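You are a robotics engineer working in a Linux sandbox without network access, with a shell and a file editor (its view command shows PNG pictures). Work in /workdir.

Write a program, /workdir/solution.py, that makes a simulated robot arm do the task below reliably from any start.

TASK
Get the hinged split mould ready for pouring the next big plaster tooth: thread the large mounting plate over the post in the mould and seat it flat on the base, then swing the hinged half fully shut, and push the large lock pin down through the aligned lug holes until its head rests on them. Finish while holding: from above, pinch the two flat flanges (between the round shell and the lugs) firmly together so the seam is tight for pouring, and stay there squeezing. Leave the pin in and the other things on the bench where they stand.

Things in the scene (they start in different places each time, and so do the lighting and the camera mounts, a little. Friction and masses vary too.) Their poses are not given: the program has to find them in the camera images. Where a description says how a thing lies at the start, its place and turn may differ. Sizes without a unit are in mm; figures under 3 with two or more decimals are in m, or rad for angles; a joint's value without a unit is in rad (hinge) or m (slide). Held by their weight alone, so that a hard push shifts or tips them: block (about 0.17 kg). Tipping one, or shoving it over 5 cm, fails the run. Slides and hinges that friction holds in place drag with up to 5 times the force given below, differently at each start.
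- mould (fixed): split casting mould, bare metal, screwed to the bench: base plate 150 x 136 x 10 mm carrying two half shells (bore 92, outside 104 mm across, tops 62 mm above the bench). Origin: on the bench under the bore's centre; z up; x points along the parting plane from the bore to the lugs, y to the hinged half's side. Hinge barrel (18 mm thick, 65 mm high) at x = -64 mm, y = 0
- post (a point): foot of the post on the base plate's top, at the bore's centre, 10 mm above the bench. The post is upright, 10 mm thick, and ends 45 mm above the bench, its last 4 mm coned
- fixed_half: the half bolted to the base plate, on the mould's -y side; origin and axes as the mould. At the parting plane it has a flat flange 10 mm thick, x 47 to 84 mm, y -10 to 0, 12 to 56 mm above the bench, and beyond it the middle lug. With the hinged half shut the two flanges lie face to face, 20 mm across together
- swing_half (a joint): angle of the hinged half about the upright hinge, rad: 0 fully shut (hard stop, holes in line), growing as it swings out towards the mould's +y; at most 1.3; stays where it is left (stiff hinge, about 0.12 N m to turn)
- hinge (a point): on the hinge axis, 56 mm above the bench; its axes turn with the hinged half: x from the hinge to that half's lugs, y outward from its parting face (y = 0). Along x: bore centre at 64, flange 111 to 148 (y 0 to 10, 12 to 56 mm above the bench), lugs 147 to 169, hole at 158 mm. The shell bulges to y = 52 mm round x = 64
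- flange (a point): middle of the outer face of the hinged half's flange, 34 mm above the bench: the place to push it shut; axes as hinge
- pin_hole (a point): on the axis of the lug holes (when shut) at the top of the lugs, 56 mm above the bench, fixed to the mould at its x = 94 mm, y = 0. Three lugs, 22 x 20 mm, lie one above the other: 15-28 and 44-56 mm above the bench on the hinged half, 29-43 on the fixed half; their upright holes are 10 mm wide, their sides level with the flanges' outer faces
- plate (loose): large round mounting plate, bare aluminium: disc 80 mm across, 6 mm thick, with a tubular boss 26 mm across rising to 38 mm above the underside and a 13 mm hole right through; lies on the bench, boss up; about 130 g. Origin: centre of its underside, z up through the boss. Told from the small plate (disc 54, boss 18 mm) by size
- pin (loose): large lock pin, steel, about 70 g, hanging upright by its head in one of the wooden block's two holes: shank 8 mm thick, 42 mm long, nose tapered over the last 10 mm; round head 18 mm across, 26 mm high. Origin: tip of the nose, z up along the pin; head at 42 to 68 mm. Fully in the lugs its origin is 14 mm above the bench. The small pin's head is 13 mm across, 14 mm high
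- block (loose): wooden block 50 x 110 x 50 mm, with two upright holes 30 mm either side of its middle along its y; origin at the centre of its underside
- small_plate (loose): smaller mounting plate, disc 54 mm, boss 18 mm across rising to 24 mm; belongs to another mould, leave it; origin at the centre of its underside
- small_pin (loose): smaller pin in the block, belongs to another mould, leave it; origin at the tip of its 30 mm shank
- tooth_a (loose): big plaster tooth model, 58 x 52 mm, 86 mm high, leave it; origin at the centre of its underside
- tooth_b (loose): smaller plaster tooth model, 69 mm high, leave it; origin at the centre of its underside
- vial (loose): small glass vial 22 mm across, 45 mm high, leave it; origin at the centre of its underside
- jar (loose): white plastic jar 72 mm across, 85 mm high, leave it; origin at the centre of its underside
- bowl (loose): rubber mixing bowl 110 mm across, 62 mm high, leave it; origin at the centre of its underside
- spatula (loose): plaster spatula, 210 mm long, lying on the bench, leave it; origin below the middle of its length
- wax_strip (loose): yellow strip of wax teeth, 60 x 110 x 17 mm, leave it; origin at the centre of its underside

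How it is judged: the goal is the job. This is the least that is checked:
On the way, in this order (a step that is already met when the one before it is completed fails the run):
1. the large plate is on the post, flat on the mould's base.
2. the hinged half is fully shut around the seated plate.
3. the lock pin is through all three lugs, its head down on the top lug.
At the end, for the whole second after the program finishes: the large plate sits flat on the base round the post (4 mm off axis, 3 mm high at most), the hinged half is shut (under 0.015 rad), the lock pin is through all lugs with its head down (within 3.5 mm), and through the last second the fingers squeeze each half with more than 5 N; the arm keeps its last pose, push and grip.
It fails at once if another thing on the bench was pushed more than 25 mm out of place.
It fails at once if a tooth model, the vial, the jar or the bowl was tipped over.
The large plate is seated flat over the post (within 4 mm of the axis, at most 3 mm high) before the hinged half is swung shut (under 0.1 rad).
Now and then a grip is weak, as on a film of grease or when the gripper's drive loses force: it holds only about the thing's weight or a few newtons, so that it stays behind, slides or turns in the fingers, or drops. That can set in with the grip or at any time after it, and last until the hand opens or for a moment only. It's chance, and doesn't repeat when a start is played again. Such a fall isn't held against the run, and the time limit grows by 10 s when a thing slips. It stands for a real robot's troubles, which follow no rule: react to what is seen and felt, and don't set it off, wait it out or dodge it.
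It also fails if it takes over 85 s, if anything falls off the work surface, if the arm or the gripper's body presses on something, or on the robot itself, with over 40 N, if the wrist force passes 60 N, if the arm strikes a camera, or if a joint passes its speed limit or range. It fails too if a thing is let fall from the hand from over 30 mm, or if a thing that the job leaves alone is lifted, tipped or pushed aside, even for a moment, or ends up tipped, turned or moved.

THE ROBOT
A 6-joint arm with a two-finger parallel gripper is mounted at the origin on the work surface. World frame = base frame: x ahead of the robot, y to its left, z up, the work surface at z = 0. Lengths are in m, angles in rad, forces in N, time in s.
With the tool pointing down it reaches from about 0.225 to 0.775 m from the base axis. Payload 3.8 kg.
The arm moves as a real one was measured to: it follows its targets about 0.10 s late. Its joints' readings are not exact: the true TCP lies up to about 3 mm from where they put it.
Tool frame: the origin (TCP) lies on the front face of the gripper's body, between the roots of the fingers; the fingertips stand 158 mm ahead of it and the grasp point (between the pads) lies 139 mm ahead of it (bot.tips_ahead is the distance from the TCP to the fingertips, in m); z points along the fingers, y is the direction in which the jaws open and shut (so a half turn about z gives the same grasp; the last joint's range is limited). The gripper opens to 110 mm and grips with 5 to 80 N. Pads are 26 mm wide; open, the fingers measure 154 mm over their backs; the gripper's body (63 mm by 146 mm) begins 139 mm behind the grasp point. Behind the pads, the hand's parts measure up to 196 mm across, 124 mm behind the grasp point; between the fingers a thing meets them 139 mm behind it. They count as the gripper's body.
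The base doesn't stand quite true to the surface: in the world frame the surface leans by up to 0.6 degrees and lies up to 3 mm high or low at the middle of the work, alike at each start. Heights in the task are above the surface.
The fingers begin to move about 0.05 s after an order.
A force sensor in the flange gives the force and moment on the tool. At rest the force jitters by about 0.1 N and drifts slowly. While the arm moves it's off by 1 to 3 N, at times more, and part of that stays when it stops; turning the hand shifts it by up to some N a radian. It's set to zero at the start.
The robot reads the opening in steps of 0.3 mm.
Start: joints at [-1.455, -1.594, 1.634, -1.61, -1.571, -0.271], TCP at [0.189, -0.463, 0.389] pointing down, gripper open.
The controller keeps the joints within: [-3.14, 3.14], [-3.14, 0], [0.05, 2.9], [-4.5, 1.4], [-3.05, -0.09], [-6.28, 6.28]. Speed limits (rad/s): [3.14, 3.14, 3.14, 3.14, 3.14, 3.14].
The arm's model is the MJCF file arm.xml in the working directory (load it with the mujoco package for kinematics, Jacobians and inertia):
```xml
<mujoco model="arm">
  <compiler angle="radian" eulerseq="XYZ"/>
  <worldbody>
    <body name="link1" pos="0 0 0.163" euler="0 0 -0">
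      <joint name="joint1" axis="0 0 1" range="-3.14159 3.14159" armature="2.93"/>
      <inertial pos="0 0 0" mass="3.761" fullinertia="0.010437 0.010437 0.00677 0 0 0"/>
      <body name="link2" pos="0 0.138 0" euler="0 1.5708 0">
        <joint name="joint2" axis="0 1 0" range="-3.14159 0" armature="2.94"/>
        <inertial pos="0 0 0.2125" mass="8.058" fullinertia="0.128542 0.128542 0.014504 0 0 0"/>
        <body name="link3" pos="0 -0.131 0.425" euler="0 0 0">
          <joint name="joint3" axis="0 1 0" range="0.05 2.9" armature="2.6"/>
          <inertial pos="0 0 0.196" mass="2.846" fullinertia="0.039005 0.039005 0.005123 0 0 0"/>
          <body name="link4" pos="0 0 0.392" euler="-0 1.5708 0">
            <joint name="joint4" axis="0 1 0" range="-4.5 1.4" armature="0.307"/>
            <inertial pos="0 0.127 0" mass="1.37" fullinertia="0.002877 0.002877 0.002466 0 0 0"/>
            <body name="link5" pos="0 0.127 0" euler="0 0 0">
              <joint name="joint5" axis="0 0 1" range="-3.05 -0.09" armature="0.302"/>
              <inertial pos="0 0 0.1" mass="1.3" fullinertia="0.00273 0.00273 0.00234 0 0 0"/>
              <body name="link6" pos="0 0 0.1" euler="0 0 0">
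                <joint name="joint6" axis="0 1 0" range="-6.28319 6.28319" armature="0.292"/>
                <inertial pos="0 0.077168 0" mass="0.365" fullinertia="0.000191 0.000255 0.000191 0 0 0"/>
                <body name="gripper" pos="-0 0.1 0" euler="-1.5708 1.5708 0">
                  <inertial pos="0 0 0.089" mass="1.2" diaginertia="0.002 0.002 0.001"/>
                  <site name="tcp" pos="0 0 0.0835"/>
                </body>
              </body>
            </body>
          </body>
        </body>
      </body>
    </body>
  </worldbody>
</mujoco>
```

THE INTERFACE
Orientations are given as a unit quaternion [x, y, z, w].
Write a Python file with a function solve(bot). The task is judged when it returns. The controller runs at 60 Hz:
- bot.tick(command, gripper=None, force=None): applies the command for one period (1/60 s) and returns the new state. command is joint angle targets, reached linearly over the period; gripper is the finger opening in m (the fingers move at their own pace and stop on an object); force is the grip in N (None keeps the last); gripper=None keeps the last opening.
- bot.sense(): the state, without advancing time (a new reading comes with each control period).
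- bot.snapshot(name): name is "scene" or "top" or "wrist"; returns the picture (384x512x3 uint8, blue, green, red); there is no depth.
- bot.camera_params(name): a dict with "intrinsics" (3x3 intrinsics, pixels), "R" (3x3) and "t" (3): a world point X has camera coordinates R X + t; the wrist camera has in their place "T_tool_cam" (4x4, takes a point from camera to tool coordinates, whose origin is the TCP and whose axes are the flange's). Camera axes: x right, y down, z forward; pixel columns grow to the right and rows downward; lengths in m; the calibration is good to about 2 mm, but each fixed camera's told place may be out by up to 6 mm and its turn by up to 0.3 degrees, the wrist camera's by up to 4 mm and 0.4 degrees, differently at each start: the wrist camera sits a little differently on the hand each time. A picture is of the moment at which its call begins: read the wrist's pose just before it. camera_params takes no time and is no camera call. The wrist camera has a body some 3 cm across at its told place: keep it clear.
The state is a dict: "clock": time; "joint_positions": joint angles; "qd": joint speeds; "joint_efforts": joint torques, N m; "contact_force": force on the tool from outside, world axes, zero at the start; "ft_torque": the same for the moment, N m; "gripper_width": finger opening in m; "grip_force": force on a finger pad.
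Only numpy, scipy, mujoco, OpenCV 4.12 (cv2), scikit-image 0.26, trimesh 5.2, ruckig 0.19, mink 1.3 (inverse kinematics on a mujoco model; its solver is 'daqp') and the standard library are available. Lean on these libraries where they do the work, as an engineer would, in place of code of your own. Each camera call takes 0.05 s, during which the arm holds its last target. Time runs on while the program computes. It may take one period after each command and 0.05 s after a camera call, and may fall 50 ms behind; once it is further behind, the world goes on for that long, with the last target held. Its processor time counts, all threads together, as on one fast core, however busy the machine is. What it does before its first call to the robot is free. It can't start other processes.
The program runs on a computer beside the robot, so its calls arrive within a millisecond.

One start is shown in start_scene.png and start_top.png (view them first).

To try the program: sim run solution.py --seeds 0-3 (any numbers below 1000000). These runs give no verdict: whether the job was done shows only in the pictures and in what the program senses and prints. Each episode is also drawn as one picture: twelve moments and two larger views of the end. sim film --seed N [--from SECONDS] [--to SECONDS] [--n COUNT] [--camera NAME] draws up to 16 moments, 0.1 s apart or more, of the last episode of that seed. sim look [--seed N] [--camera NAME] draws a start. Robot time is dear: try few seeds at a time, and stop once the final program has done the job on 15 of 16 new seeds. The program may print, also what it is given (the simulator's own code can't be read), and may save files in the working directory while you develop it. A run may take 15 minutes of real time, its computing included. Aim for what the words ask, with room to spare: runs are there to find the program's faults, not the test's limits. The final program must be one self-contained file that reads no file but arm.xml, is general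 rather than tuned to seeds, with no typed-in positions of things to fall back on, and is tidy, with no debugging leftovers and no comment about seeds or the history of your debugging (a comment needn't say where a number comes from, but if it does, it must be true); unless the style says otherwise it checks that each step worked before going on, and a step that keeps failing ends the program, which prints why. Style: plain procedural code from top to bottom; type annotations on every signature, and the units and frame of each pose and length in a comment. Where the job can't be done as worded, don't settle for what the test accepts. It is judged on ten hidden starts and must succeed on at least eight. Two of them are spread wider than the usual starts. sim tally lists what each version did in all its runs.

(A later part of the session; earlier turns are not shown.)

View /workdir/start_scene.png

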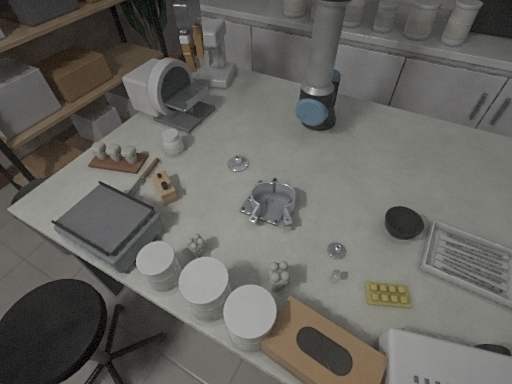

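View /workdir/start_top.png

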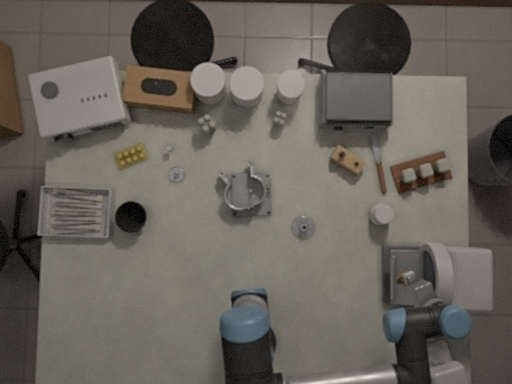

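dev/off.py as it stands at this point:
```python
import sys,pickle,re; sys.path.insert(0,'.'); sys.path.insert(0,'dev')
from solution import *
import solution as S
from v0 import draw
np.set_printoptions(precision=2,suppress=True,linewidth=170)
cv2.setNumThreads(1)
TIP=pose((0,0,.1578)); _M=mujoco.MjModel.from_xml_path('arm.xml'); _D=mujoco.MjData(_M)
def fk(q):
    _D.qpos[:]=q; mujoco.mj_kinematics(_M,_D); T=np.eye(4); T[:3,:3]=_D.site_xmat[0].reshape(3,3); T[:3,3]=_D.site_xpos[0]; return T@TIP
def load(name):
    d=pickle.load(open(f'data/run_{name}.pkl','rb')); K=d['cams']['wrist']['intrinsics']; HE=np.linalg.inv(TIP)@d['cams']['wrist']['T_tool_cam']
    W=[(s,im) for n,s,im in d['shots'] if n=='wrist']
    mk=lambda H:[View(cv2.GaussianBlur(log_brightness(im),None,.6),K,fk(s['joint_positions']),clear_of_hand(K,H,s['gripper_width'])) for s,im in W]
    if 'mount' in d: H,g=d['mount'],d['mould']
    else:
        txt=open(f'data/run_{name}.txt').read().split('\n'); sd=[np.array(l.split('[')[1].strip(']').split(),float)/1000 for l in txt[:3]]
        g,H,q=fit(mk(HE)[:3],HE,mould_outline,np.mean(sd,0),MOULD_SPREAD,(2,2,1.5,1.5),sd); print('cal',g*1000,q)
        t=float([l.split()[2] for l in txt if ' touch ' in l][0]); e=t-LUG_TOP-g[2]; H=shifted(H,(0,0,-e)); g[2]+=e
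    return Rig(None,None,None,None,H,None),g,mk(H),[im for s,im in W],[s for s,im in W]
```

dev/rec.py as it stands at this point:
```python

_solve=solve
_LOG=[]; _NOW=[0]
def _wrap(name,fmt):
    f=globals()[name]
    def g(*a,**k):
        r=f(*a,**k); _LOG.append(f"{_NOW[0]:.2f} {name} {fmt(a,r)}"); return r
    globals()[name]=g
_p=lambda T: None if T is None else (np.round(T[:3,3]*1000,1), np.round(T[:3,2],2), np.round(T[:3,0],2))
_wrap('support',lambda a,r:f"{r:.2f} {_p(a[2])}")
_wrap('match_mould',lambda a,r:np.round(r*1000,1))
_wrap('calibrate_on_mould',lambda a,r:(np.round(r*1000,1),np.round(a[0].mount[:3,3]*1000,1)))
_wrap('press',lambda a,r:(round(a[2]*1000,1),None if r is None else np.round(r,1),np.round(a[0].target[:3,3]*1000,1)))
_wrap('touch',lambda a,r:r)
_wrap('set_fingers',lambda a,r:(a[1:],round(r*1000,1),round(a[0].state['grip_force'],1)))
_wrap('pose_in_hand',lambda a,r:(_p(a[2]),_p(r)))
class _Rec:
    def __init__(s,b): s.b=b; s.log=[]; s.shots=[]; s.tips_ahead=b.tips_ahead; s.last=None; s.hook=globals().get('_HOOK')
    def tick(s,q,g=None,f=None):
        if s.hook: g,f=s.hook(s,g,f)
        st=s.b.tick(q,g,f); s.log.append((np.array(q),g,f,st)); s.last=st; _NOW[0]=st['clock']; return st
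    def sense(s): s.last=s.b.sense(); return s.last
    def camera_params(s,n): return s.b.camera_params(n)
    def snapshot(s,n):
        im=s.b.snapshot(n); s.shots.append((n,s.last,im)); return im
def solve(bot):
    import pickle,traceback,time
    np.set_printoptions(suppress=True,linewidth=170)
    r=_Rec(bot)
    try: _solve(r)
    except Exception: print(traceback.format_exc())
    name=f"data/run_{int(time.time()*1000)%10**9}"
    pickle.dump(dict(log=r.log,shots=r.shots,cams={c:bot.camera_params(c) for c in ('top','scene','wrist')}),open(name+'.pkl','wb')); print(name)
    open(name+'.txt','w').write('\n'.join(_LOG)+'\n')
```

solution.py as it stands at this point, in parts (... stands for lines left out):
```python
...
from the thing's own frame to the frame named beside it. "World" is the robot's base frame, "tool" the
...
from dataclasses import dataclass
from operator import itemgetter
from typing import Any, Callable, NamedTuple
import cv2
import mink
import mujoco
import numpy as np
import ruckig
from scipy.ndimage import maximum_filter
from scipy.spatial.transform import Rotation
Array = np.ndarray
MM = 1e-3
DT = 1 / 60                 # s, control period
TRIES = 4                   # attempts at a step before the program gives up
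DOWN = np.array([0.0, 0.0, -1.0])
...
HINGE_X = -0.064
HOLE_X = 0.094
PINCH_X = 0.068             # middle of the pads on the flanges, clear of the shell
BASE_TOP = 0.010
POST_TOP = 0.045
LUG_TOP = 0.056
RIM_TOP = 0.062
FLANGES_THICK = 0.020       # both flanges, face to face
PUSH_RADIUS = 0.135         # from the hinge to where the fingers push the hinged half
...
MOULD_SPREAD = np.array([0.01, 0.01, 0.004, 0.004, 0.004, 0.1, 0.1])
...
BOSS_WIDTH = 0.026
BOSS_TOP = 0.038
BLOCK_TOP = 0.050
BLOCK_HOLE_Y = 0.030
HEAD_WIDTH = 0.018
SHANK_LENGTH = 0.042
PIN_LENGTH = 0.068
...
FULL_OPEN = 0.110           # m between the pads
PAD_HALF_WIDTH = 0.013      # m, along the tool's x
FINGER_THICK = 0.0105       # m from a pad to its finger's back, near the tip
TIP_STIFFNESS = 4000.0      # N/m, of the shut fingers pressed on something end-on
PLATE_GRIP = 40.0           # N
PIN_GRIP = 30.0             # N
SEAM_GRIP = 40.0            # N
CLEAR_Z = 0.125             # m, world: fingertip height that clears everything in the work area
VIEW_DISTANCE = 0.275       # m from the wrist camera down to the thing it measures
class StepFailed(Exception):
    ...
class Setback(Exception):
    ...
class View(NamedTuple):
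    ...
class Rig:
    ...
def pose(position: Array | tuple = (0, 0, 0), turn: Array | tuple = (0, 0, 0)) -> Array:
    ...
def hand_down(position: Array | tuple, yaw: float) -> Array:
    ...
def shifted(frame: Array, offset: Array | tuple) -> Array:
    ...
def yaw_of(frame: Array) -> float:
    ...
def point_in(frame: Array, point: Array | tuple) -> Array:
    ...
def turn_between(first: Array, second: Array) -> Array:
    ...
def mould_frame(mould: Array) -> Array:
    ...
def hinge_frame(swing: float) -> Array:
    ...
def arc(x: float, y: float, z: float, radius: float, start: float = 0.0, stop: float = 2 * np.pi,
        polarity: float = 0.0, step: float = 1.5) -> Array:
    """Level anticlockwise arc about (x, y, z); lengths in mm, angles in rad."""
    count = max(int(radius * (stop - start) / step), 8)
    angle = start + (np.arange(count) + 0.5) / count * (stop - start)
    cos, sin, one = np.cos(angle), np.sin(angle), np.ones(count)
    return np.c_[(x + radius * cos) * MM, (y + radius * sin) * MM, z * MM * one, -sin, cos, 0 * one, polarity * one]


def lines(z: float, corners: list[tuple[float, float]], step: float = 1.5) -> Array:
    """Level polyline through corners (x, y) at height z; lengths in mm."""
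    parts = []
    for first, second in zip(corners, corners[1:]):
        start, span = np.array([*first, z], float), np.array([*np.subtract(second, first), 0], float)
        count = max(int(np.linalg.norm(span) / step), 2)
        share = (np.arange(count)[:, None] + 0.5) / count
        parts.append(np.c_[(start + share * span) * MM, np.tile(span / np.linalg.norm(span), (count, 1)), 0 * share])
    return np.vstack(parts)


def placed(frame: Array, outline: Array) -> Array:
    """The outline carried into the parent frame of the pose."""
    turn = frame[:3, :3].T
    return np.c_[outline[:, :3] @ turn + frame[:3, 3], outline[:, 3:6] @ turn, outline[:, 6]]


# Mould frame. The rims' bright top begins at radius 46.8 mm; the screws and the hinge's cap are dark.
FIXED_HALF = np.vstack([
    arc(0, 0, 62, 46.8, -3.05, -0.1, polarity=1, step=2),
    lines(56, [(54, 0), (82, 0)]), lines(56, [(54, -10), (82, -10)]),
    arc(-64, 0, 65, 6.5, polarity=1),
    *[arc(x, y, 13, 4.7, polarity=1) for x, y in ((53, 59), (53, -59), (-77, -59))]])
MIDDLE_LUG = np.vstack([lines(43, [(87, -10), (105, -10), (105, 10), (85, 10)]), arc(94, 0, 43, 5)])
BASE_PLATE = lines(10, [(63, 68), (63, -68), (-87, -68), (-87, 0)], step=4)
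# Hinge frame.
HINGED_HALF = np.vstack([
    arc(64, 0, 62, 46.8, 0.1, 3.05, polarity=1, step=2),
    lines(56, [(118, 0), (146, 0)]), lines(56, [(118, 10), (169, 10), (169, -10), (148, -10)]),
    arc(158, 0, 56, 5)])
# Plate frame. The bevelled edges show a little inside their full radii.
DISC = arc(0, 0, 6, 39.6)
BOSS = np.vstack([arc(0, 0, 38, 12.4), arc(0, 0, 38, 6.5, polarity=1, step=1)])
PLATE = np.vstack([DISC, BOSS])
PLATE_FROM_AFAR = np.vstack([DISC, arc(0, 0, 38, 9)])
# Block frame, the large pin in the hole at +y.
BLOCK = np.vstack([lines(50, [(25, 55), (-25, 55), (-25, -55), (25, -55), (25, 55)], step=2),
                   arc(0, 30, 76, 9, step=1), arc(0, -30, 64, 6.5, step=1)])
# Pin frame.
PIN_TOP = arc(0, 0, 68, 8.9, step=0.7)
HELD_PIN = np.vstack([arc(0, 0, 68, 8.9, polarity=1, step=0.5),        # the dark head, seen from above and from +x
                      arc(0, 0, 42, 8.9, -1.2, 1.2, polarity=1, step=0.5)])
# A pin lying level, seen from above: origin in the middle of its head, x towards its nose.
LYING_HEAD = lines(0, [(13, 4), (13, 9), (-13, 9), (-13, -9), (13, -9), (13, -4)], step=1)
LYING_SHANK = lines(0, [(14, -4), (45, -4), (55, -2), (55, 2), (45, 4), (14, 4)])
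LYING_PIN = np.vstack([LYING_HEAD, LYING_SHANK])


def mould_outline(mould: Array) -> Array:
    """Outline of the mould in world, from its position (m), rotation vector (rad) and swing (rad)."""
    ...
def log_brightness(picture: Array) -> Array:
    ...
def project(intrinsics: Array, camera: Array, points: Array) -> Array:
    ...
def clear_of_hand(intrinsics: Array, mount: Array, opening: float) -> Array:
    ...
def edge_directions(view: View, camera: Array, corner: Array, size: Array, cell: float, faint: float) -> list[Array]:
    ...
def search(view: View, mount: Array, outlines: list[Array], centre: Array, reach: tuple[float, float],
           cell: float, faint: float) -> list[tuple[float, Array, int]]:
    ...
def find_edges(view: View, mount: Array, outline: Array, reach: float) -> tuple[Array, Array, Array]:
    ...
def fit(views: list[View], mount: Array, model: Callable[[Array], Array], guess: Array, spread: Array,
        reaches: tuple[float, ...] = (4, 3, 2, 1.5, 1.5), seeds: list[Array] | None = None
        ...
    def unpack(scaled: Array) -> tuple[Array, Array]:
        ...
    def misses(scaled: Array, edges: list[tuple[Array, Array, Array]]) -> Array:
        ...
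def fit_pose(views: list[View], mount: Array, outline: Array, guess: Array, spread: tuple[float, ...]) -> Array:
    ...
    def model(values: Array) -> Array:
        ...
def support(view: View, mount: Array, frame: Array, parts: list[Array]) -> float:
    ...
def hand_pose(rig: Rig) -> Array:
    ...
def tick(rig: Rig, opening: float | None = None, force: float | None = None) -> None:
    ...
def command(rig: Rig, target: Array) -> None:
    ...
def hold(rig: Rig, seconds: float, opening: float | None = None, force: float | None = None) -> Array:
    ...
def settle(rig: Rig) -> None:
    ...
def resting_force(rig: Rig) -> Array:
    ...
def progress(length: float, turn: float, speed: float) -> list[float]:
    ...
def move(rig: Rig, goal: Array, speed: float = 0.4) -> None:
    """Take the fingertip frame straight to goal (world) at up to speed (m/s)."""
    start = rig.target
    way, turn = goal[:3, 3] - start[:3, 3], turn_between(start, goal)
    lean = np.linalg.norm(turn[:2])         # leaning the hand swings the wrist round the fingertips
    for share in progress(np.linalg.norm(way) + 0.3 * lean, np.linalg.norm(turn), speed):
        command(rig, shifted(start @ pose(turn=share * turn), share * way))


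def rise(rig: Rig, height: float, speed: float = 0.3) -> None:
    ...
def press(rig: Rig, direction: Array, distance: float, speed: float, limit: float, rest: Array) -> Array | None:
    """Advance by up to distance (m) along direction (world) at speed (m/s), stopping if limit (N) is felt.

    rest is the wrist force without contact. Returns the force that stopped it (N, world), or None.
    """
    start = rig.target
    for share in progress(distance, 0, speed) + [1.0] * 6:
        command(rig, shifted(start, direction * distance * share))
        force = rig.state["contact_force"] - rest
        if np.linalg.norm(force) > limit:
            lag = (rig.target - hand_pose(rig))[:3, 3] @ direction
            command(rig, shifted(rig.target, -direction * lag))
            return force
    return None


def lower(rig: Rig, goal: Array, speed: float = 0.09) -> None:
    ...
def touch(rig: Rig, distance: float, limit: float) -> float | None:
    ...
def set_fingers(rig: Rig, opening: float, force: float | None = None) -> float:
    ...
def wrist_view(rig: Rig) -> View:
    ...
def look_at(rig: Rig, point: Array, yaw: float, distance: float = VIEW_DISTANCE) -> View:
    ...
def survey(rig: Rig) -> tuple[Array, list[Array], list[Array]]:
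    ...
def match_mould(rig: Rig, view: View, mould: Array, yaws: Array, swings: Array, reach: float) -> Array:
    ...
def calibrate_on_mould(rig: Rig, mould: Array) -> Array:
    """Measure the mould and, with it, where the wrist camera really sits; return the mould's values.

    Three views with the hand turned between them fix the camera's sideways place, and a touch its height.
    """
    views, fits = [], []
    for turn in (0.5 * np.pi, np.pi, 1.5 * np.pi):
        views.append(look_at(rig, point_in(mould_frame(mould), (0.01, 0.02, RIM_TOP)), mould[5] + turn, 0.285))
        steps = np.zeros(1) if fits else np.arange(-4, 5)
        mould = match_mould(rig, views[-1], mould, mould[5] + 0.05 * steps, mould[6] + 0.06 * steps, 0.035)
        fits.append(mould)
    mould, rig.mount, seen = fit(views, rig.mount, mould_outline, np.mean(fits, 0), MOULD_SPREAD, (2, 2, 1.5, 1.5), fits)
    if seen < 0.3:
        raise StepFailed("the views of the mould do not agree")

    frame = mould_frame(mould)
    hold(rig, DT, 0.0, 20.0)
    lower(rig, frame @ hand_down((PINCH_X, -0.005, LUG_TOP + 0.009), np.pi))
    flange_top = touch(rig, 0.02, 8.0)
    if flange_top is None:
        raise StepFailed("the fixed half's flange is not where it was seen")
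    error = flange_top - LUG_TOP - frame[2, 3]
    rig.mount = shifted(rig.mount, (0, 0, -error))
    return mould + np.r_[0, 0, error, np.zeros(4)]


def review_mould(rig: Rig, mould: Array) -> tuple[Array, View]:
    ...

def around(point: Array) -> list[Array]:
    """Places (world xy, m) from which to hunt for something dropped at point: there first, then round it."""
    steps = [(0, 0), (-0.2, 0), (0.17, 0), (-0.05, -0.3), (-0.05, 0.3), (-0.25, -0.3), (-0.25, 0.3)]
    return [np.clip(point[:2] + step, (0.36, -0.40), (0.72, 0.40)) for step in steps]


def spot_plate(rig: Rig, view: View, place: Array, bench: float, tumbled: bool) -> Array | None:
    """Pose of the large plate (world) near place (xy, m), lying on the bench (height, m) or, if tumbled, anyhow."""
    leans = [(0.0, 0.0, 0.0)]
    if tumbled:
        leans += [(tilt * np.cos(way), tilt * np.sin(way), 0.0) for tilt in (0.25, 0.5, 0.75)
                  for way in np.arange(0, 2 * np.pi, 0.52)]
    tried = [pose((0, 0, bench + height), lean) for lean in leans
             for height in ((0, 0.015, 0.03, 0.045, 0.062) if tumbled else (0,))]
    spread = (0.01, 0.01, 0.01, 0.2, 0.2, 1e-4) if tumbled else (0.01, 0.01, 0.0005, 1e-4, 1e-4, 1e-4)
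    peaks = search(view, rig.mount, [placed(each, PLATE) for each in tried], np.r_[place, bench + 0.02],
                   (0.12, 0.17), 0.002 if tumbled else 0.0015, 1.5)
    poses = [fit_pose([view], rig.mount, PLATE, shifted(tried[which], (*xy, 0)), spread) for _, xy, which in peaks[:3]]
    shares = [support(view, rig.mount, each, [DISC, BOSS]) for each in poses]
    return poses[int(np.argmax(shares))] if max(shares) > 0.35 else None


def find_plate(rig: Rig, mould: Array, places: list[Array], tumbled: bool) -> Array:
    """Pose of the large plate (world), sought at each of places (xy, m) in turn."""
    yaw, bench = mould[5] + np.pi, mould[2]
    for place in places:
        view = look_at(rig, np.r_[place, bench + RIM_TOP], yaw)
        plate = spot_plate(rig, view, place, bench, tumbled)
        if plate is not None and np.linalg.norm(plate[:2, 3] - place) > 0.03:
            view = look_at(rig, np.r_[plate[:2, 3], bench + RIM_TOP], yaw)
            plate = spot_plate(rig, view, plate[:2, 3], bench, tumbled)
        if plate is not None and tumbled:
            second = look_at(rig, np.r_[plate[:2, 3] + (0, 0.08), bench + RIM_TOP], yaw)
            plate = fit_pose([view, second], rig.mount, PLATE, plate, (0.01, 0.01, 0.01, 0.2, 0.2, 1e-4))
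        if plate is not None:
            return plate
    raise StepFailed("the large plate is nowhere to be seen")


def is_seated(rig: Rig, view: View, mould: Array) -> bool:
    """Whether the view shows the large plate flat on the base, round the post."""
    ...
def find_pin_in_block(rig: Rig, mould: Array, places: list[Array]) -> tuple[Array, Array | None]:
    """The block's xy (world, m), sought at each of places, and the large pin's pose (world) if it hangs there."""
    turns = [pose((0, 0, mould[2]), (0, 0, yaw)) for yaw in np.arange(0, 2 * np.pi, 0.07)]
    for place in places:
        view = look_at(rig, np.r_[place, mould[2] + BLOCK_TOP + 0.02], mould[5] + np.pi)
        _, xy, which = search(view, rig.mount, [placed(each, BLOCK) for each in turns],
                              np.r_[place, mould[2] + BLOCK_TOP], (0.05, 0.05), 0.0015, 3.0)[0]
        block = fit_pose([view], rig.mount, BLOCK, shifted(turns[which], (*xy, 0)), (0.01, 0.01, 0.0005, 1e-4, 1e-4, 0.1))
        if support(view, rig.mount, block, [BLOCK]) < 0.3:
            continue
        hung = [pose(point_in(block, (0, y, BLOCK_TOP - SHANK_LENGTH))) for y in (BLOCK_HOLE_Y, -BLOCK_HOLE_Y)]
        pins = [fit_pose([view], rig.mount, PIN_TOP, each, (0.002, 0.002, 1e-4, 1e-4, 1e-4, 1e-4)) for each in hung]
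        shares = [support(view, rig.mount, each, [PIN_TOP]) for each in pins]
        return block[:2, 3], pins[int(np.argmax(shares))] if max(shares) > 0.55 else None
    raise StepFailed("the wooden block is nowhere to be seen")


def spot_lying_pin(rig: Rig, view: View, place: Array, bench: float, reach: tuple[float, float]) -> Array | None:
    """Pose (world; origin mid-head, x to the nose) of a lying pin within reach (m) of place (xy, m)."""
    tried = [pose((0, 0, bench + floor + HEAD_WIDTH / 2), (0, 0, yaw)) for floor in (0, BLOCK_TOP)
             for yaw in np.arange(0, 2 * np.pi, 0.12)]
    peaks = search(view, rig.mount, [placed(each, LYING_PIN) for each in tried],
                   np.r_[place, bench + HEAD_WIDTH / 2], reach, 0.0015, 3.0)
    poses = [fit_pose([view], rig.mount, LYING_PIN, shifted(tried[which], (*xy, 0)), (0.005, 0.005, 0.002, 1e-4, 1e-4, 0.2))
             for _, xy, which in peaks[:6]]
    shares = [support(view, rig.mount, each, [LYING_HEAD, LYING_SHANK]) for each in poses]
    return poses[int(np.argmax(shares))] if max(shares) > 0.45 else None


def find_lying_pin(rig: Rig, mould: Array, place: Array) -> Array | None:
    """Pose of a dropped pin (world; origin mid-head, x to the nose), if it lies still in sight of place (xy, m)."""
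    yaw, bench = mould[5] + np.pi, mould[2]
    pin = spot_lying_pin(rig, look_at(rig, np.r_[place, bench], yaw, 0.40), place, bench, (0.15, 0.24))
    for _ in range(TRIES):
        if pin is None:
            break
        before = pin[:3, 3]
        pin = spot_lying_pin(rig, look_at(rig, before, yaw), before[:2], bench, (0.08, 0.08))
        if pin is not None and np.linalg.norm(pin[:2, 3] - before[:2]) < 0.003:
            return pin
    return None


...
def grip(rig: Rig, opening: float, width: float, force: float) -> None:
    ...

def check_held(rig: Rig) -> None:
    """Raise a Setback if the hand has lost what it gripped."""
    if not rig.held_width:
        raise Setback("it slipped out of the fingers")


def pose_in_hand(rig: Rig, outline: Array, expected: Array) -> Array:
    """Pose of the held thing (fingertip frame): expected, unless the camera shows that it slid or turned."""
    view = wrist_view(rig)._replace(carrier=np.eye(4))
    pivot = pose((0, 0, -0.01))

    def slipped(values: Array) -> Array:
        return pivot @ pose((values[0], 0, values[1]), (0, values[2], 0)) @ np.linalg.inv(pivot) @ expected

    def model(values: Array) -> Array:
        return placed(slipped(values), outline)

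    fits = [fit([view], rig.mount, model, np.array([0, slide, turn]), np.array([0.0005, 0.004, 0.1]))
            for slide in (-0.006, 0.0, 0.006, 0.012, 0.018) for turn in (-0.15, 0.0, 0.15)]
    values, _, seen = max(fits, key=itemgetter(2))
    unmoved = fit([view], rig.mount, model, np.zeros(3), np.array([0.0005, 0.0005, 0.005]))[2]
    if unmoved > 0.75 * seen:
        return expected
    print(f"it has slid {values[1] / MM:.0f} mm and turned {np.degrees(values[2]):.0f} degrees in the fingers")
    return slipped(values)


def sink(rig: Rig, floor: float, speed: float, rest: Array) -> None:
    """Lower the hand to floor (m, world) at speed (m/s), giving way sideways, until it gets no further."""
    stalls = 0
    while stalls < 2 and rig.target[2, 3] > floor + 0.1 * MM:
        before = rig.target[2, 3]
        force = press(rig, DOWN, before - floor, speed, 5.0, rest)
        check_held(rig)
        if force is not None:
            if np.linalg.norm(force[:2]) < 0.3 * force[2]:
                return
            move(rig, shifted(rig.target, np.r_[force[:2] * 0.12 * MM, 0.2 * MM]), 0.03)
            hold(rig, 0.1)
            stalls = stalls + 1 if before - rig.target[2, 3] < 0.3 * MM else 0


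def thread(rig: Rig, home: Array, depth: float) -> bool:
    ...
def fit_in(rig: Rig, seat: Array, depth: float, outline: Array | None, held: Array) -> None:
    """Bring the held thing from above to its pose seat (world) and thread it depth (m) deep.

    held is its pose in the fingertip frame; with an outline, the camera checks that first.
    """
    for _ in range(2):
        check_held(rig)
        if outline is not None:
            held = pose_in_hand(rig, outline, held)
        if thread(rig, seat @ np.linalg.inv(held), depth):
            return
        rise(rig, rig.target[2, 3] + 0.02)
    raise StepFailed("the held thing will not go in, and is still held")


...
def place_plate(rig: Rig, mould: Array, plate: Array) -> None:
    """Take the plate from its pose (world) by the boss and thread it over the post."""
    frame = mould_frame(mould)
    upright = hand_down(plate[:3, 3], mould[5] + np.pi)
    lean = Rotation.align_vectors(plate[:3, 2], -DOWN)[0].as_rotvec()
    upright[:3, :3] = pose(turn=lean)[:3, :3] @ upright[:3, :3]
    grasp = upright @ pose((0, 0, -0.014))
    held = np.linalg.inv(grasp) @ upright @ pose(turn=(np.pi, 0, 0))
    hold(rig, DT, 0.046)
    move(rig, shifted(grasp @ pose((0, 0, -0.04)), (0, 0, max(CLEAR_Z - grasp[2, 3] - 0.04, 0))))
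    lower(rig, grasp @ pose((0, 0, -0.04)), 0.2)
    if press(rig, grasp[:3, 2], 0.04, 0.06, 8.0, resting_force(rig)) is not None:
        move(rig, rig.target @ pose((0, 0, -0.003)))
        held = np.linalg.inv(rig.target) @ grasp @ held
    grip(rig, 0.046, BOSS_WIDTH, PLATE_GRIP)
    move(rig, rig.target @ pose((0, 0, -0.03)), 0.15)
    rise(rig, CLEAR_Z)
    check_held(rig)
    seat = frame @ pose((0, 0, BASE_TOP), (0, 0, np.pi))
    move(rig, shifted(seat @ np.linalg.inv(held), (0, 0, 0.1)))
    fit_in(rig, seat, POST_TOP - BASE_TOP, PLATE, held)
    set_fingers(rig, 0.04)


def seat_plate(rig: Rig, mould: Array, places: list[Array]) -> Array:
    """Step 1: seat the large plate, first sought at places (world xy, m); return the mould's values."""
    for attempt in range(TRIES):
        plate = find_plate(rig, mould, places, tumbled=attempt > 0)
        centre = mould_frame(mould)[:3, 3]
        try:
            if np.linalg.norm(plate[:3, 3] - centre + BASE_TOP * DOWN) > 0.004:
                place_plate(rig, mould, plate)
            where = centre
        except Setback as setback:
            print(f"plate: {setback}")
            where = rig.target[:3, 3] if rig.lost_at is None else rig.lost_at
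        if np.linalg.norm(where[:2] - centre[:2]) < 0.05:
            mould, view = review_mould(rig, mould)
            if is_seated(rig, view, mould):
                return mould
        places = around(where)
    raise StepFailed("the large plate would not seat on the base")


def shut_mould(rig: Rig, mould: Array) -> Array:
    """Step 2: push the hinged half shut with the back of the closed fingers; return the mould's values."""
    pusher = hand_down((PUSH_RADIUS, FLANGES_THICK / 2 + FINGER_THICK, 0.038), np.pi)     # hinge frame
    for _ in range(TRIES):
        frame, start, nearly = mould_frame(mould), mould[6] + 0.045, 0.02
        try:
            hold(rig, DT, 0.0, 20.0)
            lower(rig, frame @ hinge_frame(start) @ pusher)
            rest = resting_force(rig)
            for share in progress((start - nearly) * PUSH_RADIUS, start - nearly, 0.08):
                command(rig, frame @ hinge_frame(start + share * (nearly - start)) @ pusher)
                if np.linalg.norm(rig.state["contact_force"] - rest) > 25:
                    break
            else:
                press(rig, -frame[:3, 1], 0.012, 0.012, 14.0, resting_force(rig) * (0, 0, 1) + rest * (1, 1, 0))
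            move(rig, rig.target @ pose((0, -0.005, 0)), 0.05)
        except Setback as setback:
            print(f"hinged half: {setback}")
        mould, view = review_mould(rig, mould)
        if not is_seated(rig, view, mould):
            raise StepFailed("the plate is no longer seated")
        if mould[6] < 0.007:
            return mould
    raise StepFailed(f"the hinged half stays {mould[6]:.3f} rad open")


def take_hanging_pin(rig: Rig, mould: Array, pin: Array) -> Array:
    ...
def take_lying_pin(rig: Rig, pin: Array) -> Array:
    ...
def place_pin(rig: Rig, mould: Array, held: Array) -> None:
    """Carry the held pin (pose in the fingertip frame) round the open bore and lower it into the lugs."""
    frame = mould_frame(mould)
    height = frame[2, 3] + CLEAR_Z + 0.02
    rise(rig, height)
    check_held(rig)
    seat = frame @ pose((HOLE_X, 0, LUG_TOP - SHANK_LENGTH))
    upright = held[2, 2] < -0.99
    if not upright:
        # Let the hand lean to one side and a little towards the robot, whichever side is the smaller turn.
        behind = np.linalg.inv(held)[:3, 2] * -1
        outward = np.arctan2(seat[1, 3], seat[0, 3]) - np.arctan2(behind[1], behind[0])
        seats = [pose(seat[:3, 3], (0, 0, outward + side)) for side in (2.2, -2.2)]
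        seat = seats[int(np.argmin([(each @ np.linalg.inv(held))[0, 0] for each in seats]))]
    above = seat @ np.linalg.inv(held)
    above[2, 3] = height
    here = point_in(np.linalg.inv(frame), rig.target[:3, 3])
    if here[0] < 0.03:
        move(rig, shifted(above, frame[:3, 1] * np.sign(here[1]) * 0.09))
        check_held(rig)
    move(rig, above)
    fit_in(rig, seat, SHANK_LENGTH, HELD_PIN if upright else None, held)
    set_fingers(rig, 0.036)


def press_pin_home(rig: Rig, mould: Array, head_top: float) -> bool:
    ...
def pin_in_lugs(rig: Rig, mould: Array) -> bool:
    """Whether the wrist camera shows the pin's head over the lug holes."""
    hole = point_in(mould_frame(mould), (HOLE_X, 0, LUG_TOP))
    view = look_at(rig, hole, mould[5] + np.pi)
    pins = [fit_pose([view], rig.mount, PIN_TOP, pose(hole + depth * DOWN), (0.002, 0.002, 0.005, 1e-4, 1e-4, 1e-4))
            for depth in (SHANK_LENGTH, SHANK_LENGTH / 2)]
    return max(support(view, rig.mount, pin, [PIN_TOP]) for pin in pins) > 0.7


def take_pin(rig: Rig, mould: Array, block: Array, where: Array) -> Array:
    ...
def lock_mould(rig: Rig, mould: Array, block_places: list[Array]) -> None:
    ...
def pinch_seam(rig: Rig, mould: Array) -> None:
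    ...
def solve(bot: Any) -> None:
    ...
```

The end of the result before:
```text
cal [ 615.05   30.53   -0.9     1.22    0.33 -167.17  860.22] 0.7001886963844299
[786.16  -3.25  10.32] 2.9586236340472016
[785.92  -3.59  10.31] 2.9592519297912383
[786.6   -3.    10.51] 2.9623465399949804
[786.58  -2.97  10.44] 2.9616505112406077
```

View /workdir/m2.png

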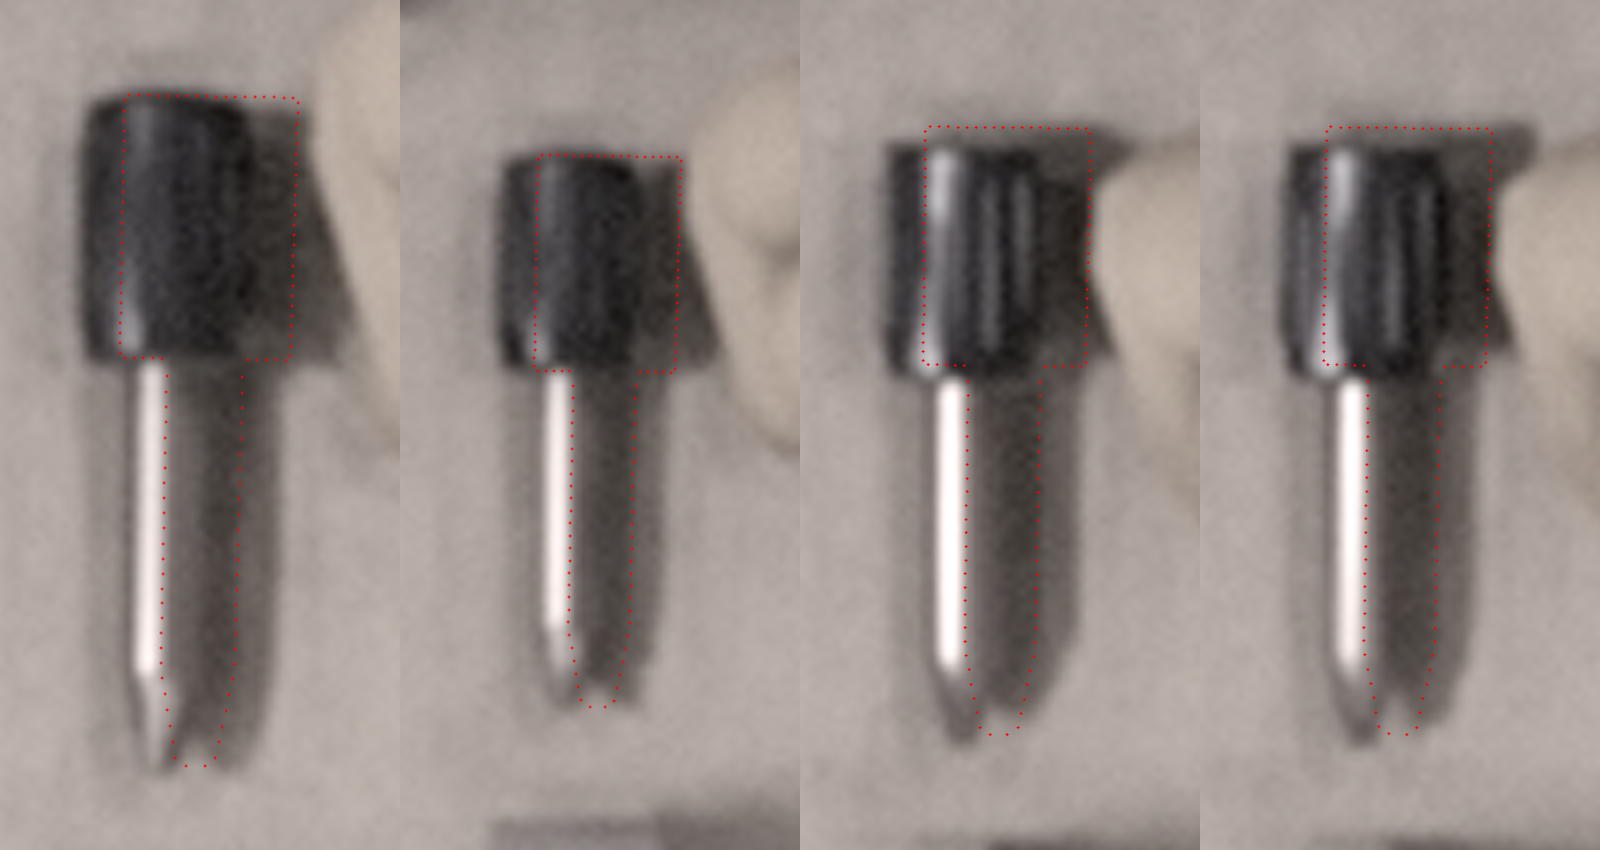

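```bash
cd /workdir; cat > dev/ed.py <<'E'
import re
def rep(f,a,b):
    s=open(f).read(); assert s.count(a)==1,(f,a,s.count(a)); open(f,'w').write(s.replace(a,b))
def fn(f,name,new):
    s=open(f).read(); a=s.index(f"def {name}("); m=re.search(r"\n\n\n(?=\S)|\n*\Z",s[a:]); b=a+m.start()
    open(f,'w').write(s[:a]+new.strip('\n')+s[b:] if new else s[:a]+s[b:].lstrip('\n'))
A,B,C,D=[f'/workdir/dev/{x}.py' for x in ('a_head','b_shapes','c_move','d_task')]
E
cat > dev/build.sh <<'E'
cd /workdir; cat dev/a_head.py dev/b_shapes.py dev/c_move.py dev/d_task.py > solution.py; cat solution.py dev/rec.py > dev/try1.py
E
cat > dev/e1.py <<'E'
from ed import *
fn(C,'progress','''
def progress(length: float, speed: float) -> list[float]:
    """Share of a path of this length (m) done after each period, at up to speed (m/s), starting and ending at rest."""
    length = max(length, 0.1 * MM)
    plan = ruckig.InputParameter(1)
    plan.current_position, plan.target_position = [0.0], [length]
    plan.max_velocity, plan.max_acceleration, plan.max_jerk = [speed], [1.5], [17.0]
    motion = ruckig.Trajectory(1)
    ruckig.Ruckig(1).calculate(plan, motion)
    return [motion.at_time(min(t, motion.duration))[0][0] / length for t in np.arange(DT, motion.duration + DT, DT)]
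''')
rep(C,'''    lean = np.linalg.norm(turn[:2])         # leaning the hand swings the wrist round the fingertips
    for share in progress(np.linalg.norm(way) + 0.3 * lean, np.linalg.norm(turn), speed):''','''    # Leaning the hand swings the wrist round the fingertips; any turn counts as a path of 0.22 m a radian.
    length = max(np.linalg.norm(way) + 0.3 * np.linalg.norm(turn[:2]), 0.22 * np.linalg.norm(turn))
    for share in progress(length, speed):''')
rep(C,"progress(distance, 0, speed)","progress(distance, speed)")
rep(D,"progress((start - nearly) * PUSH_RADIUS, start - nearly, 0.08)","progress((start - nearly) * PUSH_RADIUS, 0.08)")
rep(D,"LUG_TOP + 0.009), np.pi))\n    flange_top = touch(rig, 0.02, 8.0)","LUG_TOP + 0.011), np.pi))\n    flange_top = touch(rig, 0.022, 8.0)")
s=open(B).read(); a=s.index("HELD_PIN ="); b=s.index("# A pin lying"); open(B,'w').write(s[:a]+s[b:])
rep(B,'''def lines(z: float, corners: list[tuple[float, float]], step: float = 1.5) -> Array:''','''def lines(z: float, corners: list[tuple[float, float]], polarity: float = 0.0, step: float = 1.5) -> Array:''')
rep(B,'''        parts.append(np.c_[(start + share * span) * MM, np.tile(span / np.linalg.norm(span), (count, 1)), 0 * share])''','''        parts.append(np.c_[(start + share * span) * MM, np.tile([*span / np.linalg.norm(span), polarity], (count, 1))])''')
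rep(B,"(13, -9), (13, -4)], step=1)","(13, -9), (13, -4)], polarity=1, step=1)")
rep(B,"PIN_TOP = arc(0, 0, 68, 8.9, step=0.7)","PIN_TOP = arc(0, 0, 68, 8.9, polarity=1, step=0.7)")
s=open(B).read().rstrip('\n')+'''


def darkness(view: View, mount: Array, frame: Array, half: tuple[float, float]) -> float:
    """How much darker than its surroundings a patch of half size (m) at this pose (world) looks, in about per cent."""
    angle = np.arange(0, 2 * np.pi, 0.2)
    ring = np.c_[half[0] * np.cos(angle), half[1] * np.sin(angle), 0 * angle]
    shades = []
    for points in (np.vstack([0.35 * ring, 0.7 * ring]), 1.8 * ring):
        pixels = project(view.intrinsics, view.carrier @ mount, points @ frame[:3, :3].T + frame[:3, 3])
        shades.append(np.median(cv2.remap(view.image, np.float32(pixels[None]), None, cv2.INTER_LINEAR,
                                          borderMode=cv2.BORDER_REPLICATE)))
    return float(shades[1] - shades[0])

'''
open(B,'w').write(s)
fn(D,'spot_plate','''
def spot_plate(rig: Rig, views: list[View], place: Array, bench: float, tumbled: bool) -> Array | None:
    """Pose of the large plate (world) near place (xy, m), lying on the bench (height, m) or, if tumbled, anyhow."""
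    groups = [([pose((0, 0, bench))], (0.01, 0.01, 0.0005, FIXED, FIXED, FIXED))]
    if tumbled:
        leans = [(0.0, 0.0, 0.0)] + [(tilt * np.cos(way), tilt * np.sin(way), 0.0) for tilt in (0.25, 0.5, 0.75)
                                     for way in np.arange(0, 2 * np.pi, 0.52)]
        groups += [([pose((0, 0, bench + height), lean) for lean in leans], (0.01, 0.01, 0.01, 0.2, 0.2, FIXED))
                   for height in (0.01, 0.024, 0.038, 0.052, 0.066)]
    best, best_share = None, 0.35
    for tried, spread in groups:
        peaks = search(views[0], rig.mount, [placed(each, PLATE) for each in tried],
                       np.r_[place, tried[0][2, 3] + 0.015], (0.12, 0.15) if len(views) == 1 else (0.04, 0.04), 0.0017, 1.5)
        for _, xy, which in peaks[:2]:
            plate = fit_pose(views[:1], rig.mount, PLATE, shifted(tried[which], (*xy, 0)), spread)
            plate = fit_pose(views, rig.mount, PLATE, plate, spread)
            share = np.mean([support(view, rig.mount, plate, [DISC, BOSS]) for view in views])
            if share > best_share:
                best, best_share = plate, share
        if best_share > 0.6:
            break
    return best
''')
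fn(D,'find_plate','''
def find_plate(rig: Rig, mould: Array, places: list[Array], tumbled: bool) -> Array:
    """Pose of the large plate (world), sought at each of places (xy, m) in turn; two views if it may have tumbled."""
    yaw, height = mould[5] + np.pi, mould[2] + RIM_TOP
    for place in places:
        plate = spot_plate(rig, [look_at(rig, np.r_[place, height], yaw)], place, mould[2], tumbled)
        if plate is not None and (tumbled or np.linalg.norm(plate[:2, 3] - place) > 0.03):
            place = plate[:2, 3]
            views = [look_at(rig, np.r_[place + (0, aside), height], yaw) for aside in (-0.035, 0.035)]
            plate = spot_plate(rig, views, place, mould[2], tumbled)
        if plate is not None:
            return plate
    raise StepFailed("the large plate is nowhere to be seen")
''')
fn(D,'spot_lying_pin','''
def spot_lying_pin(rig: Rig, view: View, place: Array, bench: float, reach: tuple[float, float]) -> Array | None:
    """Pose (world; origin mid-head, x to the nose) of a lying pin within reach (m) of place (xy, m)."""
    view = view._replace(image=cv2.morphologyEx(view.image, cv2.MORPH_OPEN, np.ones((4, 4)), anchor=(2, 2)))
    tried = [pose((0, 0, bench + floor + HEAD_WIDTH / 2), (0, 0, yaw)) for floor in (0, BLOCK_TOP)
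             for yaw in np.arange(0, 2 * np.pi, 0.12)]
    peaks = search(view, rig.mount, [placed(each, LYING_PIN) for each in tried],
                   np.r_[place, bench + HEAD_WIDTH / 2], reach, 0.0015, 3.0)
    for _, xy, which in peaks:
        pin = fit_pose([view], rig.mount, LYING_PIN, shifted(tried[which], (*xy, 0)),
                       (0.005, 0.005, 0.002, FIXED, FIXED, 0.2))
        if (darkness(view, rig.mount, pin, (0.013, 0.009)) > 45
                and support(view, rig.mount, pin, [LYING_HEAD, LYING_SHANK]) > 0.25):
            return pin
    return None
'''.replace("np.ones((4, 4)), anchor=(2, 2)))","np.ones((5, 5))))   # no glints"))
s=open(D).read().replace("1e-4","FIXED"); open(D,'w').write(s)
rep(A,"DOWN = np","FIXED = 1e-4                # m or rad: the spread of a value that a fit is to leave alone\nDOWN = np")
fn(D,'sink','''
def sink(rig: Rig, home: Array, floor: float, speed: float, rest: Array, leash: float) -> bool:
    """Lower the hand towards floor (m, world) at speed (m/s), giving way to sideways forces, until it is stopped.

    Returns False if that leads it more than leash (m) to the side of the fingertip pose home (world).
    """
    stalls = 0
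    while stalls < 3 and rig.target[2, 3] > floor + 0.1 * MM:
        before = rig.target[2, 3]
        force = press(rig, DOWN, before - floor, speed, 5.0, rest)
        check_held(rig)
        if force is None or np.linalg.norm(force[:2]) < 0.45 * force[2]:
            break
        move(rig, shifted(rig.target, np.r_[force[:2] * 0.15 * MM, 0.2 * MM]), 0.03)
        hold(rig, 0.1)
        if np.linalg.norm((rig.target - home)[:2, 3]) > leash:
            return False
        stalls = stalls + 1 if before - rig.target[2, 3] < 0.3 * MM else 0
    return True
''')
fn(D,'thread','''
def thread(rig: Rig, home: Array, depth: float, offsets: list[tuple[float, float]]) -> bool:
    """Thread the held thing on or in, depth (m) deep, ending at the fingertip pose home (world).

    It is tried at each of offsets (m, level: along and across the pads) until it goes in. The way down is
    felt from well above, since the thing may have slid in the fingers. Returns whether it went in.
    """
    entry = home[2, 3] + depth
    level = pose(turn=(0, 0, np.arctan2(home[1, 1], home[0, 1]) + np.pi / 2))
    above = 0.026
    for offset in offsets:
        move(rig, shifted(home, point_in(level, (*offset, depth + above))), 0.15)
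        rest, leash = resting_force(rig), np.hypot(*offset) + 0.003
        for floor, speed in ((entry + 0.003, 0.035), (entry - 0.008, 0.015), (home[2, 3] + 0.004, 0.035),
                             (home[2, 3] - 0.003, 0.012)):
            guided = sink(rig, home, floor, speed, rest, leash)
            if not guided or rig.target[2, 3] > floor + MM:
                break
        if guided and rig.target[2, 3] < entry - 0.016:
            return True
        above = max(rig.target[2, 3] - entry, 0) + 0.006
        rise(rig, entry + above, 0.05)
    return False
''')
fn(D,'fit_in','')
fn(D,'pose_in_hand','''
def plate_in_hand(rig: Rig, expected: Array, doubt: float) -> Array:
    """Pose of the held plate (fingertip frame): expected, unless a slid or turned pose fits doubt times better."""
    view = wrist_view(rig)._replace(carrier=np.eye(4))
    pivot = pose((0, 0, -0.012))

    def slipped(values: Array) -> Array:
        return pivot @ pose((values[0], 0, values[1]), (0, values[2], 0)) @ np.linalg.inv(pivot) @ expected

    def model(values: Array) -> Array:
        return placed(slipped(values), PLATE)

    fits = [fit([view], rig.mount, model, np.array([0, slide, turn]), np.array([0.0005, 0.004, 0.1]))
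            for slide in (-0.004, 0.004, 0.012, 0.02) for turn in (-0.2, 0.0, 0.2)]
    values, _, seen = max(fits, key=itemgetter(2))
    if seen < doubt * fit([view], rig.mount, model, np.zeros(3), np.array([0.0005, 0.002, 0.005]))[2]:
        return expected
    print(f"plate: slid {values[1] / MM:.0f} mm and turned {np.degrees(values[2]):.0f} degrees in the fingers")
    return slipped(values)
''')
rep(D,'''    fit_in(rig, seat, POST_TOP - BASE_TOP, PLATE, held)
    set_fingers(rig, 0.04)
''','''    for doubt, offsets in ((1.6, FEEL_AROUND[:1]), (1.15, FEEL_AROUND[:7]), (1.0, FEEL_AROUND[:3])):
        check_held(rig)
        if thread(rig, seat @ np.linalg.inv(plate_in_hand(rig, held, doubt)), POST_TOP - BASE_TOP, offsets):
            set_fingers(rig, 0.04)
            return
        rise(rig, CLEAR_Z)
    raise StepFailed("the plate will not go over the post, and is still held")
''')
rep(D,'''    fit_in(rig, seat, SHANK_LENGTH, HELD_PIN if upright else None, held)
''','''    check_held(rig)
    if not thread(rig, seat @ np.linalg.inv(held), SHANK_LENGTH, FEEL_AROUND):
        raise StepFailed("the pin will not go into the lugs, and is still held")
''')
rep(D,'''    upright = held[2, 2] < -0.99
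    if not upright:
''','''    if held[2, 2] > -0.99:
''')
rep(A,"CLEAR_Z =",'''# Where to try threading, m along and across the pads; most are along them, the way a held thing can turn.
FEEL_AROUND = [(x * MM, y * MM) for x, y in ((0, 0), (3.5, 0), (-3.5, 0), (2, 3), (-2, -3), (2, -3), (-2, 3),
                                             (7, 0), (-7, 0), (10.5, 0), (-10.5, 0))]
CLEAR_Z =''')
rep(D,'''    return max(support(view, rig.mount, pin, [PIN_TOP]) for pin in pins) > 0.7''','''    return max(support(view, rig.mount, pin, [PIN_TOP]) for pin in pins) > 0.5''')
rep(D,'''        return block[:2, 3], pins[int(np.argmax(shares))] if max(shares) > 0.55 else None''','''        return block[:2, 3], pins[int(np.argmax(shares))] if max(shares) > 0.5 else None''')
R='/workdir/dev/rec.py'
rep(R,"_wrap('pose_in_hand',lambda a,r:(_p(a[2]),_p(r)))","_wrap('plate_in_hand',lambda a,r:(_p(a[1]),_p(r)))\n_wrap('darkness',lambda a,r:round(r))\n_KEEP={}\n_wrap('calibrate_on_mould',lambda a,r:_KEEP.update(mount=a[0].mount,mould=r))")
rep(R,"dict(log=r.log,","dict(**_KEEP,log=r.log,")
E
(cd dev; python e1.py); sh dev/build.sh
cat > dev/t7.py <<'E'
from off import *
import random
for i in range(20000):
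    p=progress(random.choice([random.uniform(0,.003),random.uniform(0,.6),round(random.uniform(0,.1),3)]),random.choice([.012,.015,.02,.03,.035,.05,.06,.08,.09,.1,.12,.15,.2,.3,.4])) if i<4000 else None
    if p: assert abs(p[-1]-1)<1e-6
for name in ('221751265','221725827'):
    rig,g,V,I,_=load(name); H=rig.mount
    sup=S.support; dk=S.darkness
    def sp(*a):
        r=sup(*a); print(f'{r:.2f}',(a[2][:3,3]*1000).round(),end=' | '); return r
    def d2(*a):
        r=dk(*a); print(f'd{r:.0f}',end=' '); return r
    S.support=sp; S.darkness=d2; S.look_at=lambda *a,**k: cur
    cur=V[7]; find_pin_in_block(rig,g,[(cur.carrier@[-.045,0,0,1])[:2]]); print()
    cur=V[6]; pin_in_lugs(rig,g); print()
    for v in V[9:]+V[:4]+V[5:8]: r=spot_lying_pin(rig,v,(v.carrier@[-.045,0,0,1])[:2],g[2],(.15,.24)); print('=>',None if r is None else (r[:3,3]*1000,yaw_of(r)))
    S.support=sup; S.darkness=dk
E
python dev/t7.py
```

```text
cal [ 615.05   30.53   -0.9     1.22    0.33 -167.17  860.22] 0.7001886963844299
0.74 [ 605. -207.    2.] | 0.70 [ 600. -178.   10.] | 0.44 [ 609. -236.   10.] | 
0.30 [707.  16.  16.] | 0.24 [708.  16.  32.] | 
d86 0.38 [785.  -8.  10.] | => (array([784.76,  -7.8 ,   9.71]), 2.8680522460870845)
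d81 0.48 [785.  -8.  10.] | => (array([784.87,  -7.99,   9.64]), 2.8689969447702706)
d83 0.43 [786.  -3.  10.] | => (array([786.45,  -3.26,   9.99]), 2.9717299794236793)
d86 0.49 [786.  -7.  10.] | => (array([786.02,  -6.63,   9.88]), 2.880647678913433)
d61 0.41 [537.  47.  11.] | => (array([536.91,  46.71,  10.74]), 1.5817556412521996)
d-22 d17 d21 d42 d4 d38 d-8 d8 d18 d9 d19 d22 => None
d35 d5 d49 0.22 [667. 130.  10.] | d29 d25 d14 d-7 d8 d2 d12 d-21 d21 => None
d20 d50 0.10 [ 606. -238.   60.] | d6 d17 d20 d43 d-2 d21 d3 d16 d7 d-25 => None
d-21 d-41 d-20 d54 0.26 [531.  37.  10.] | => (array([530.68,  36.76,   9.98]), -1.743581140623085)
d21 d48 0.24 [533.  38.  10.] | d12 d37 d-4 d8 d29 d19 d26 d-8 d20 d28 => None
d-12 d35 d6 d27 d13 d13 d-1 d1 d16 d24 d3 d13 => None
cal [ 618.5  -103.18   -4.21   -0.17   -7.19 -571.84  863.95] 0.6923930048942566
0.67 [ 641. -294.    1.] | 0.69 [ 630. -266.    9.] | 0.46 [ 652. -324.    9.] | 
0.21 [ 696. -154.   15.] | 0.09 [ 700. -153.   37.] | 
d-31 d28 d-37 d4 d5 d29 d32 d11 d-8 d70 0.02 [ 761. -291.   10.] | d-2 d18 => None
d29 d0 d14 d-25 d-3 d4 d-9 d2 d8 d44 d-0 d2 => None
d25 d17 d0 d2 d-1 d19 d8 d-5 d41 d-13 d17 d-4 => None
d18 d3 d1 d10 d-1 d26 d-9 d6 d-1 d6 d-1 d0 => None
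d11 d28 d-25 d-35 d1 d8 d7 d13 d-7 d20 d24 d-2 => None
d-3 d-10 d-19 d5 d8 d17 d20 d8 d-1 d-2 d10 d-2 => None
d1 d-1 d-8 d-13 d-5 d18 d7 d29 d17 d26 d-7 d15 => None
```

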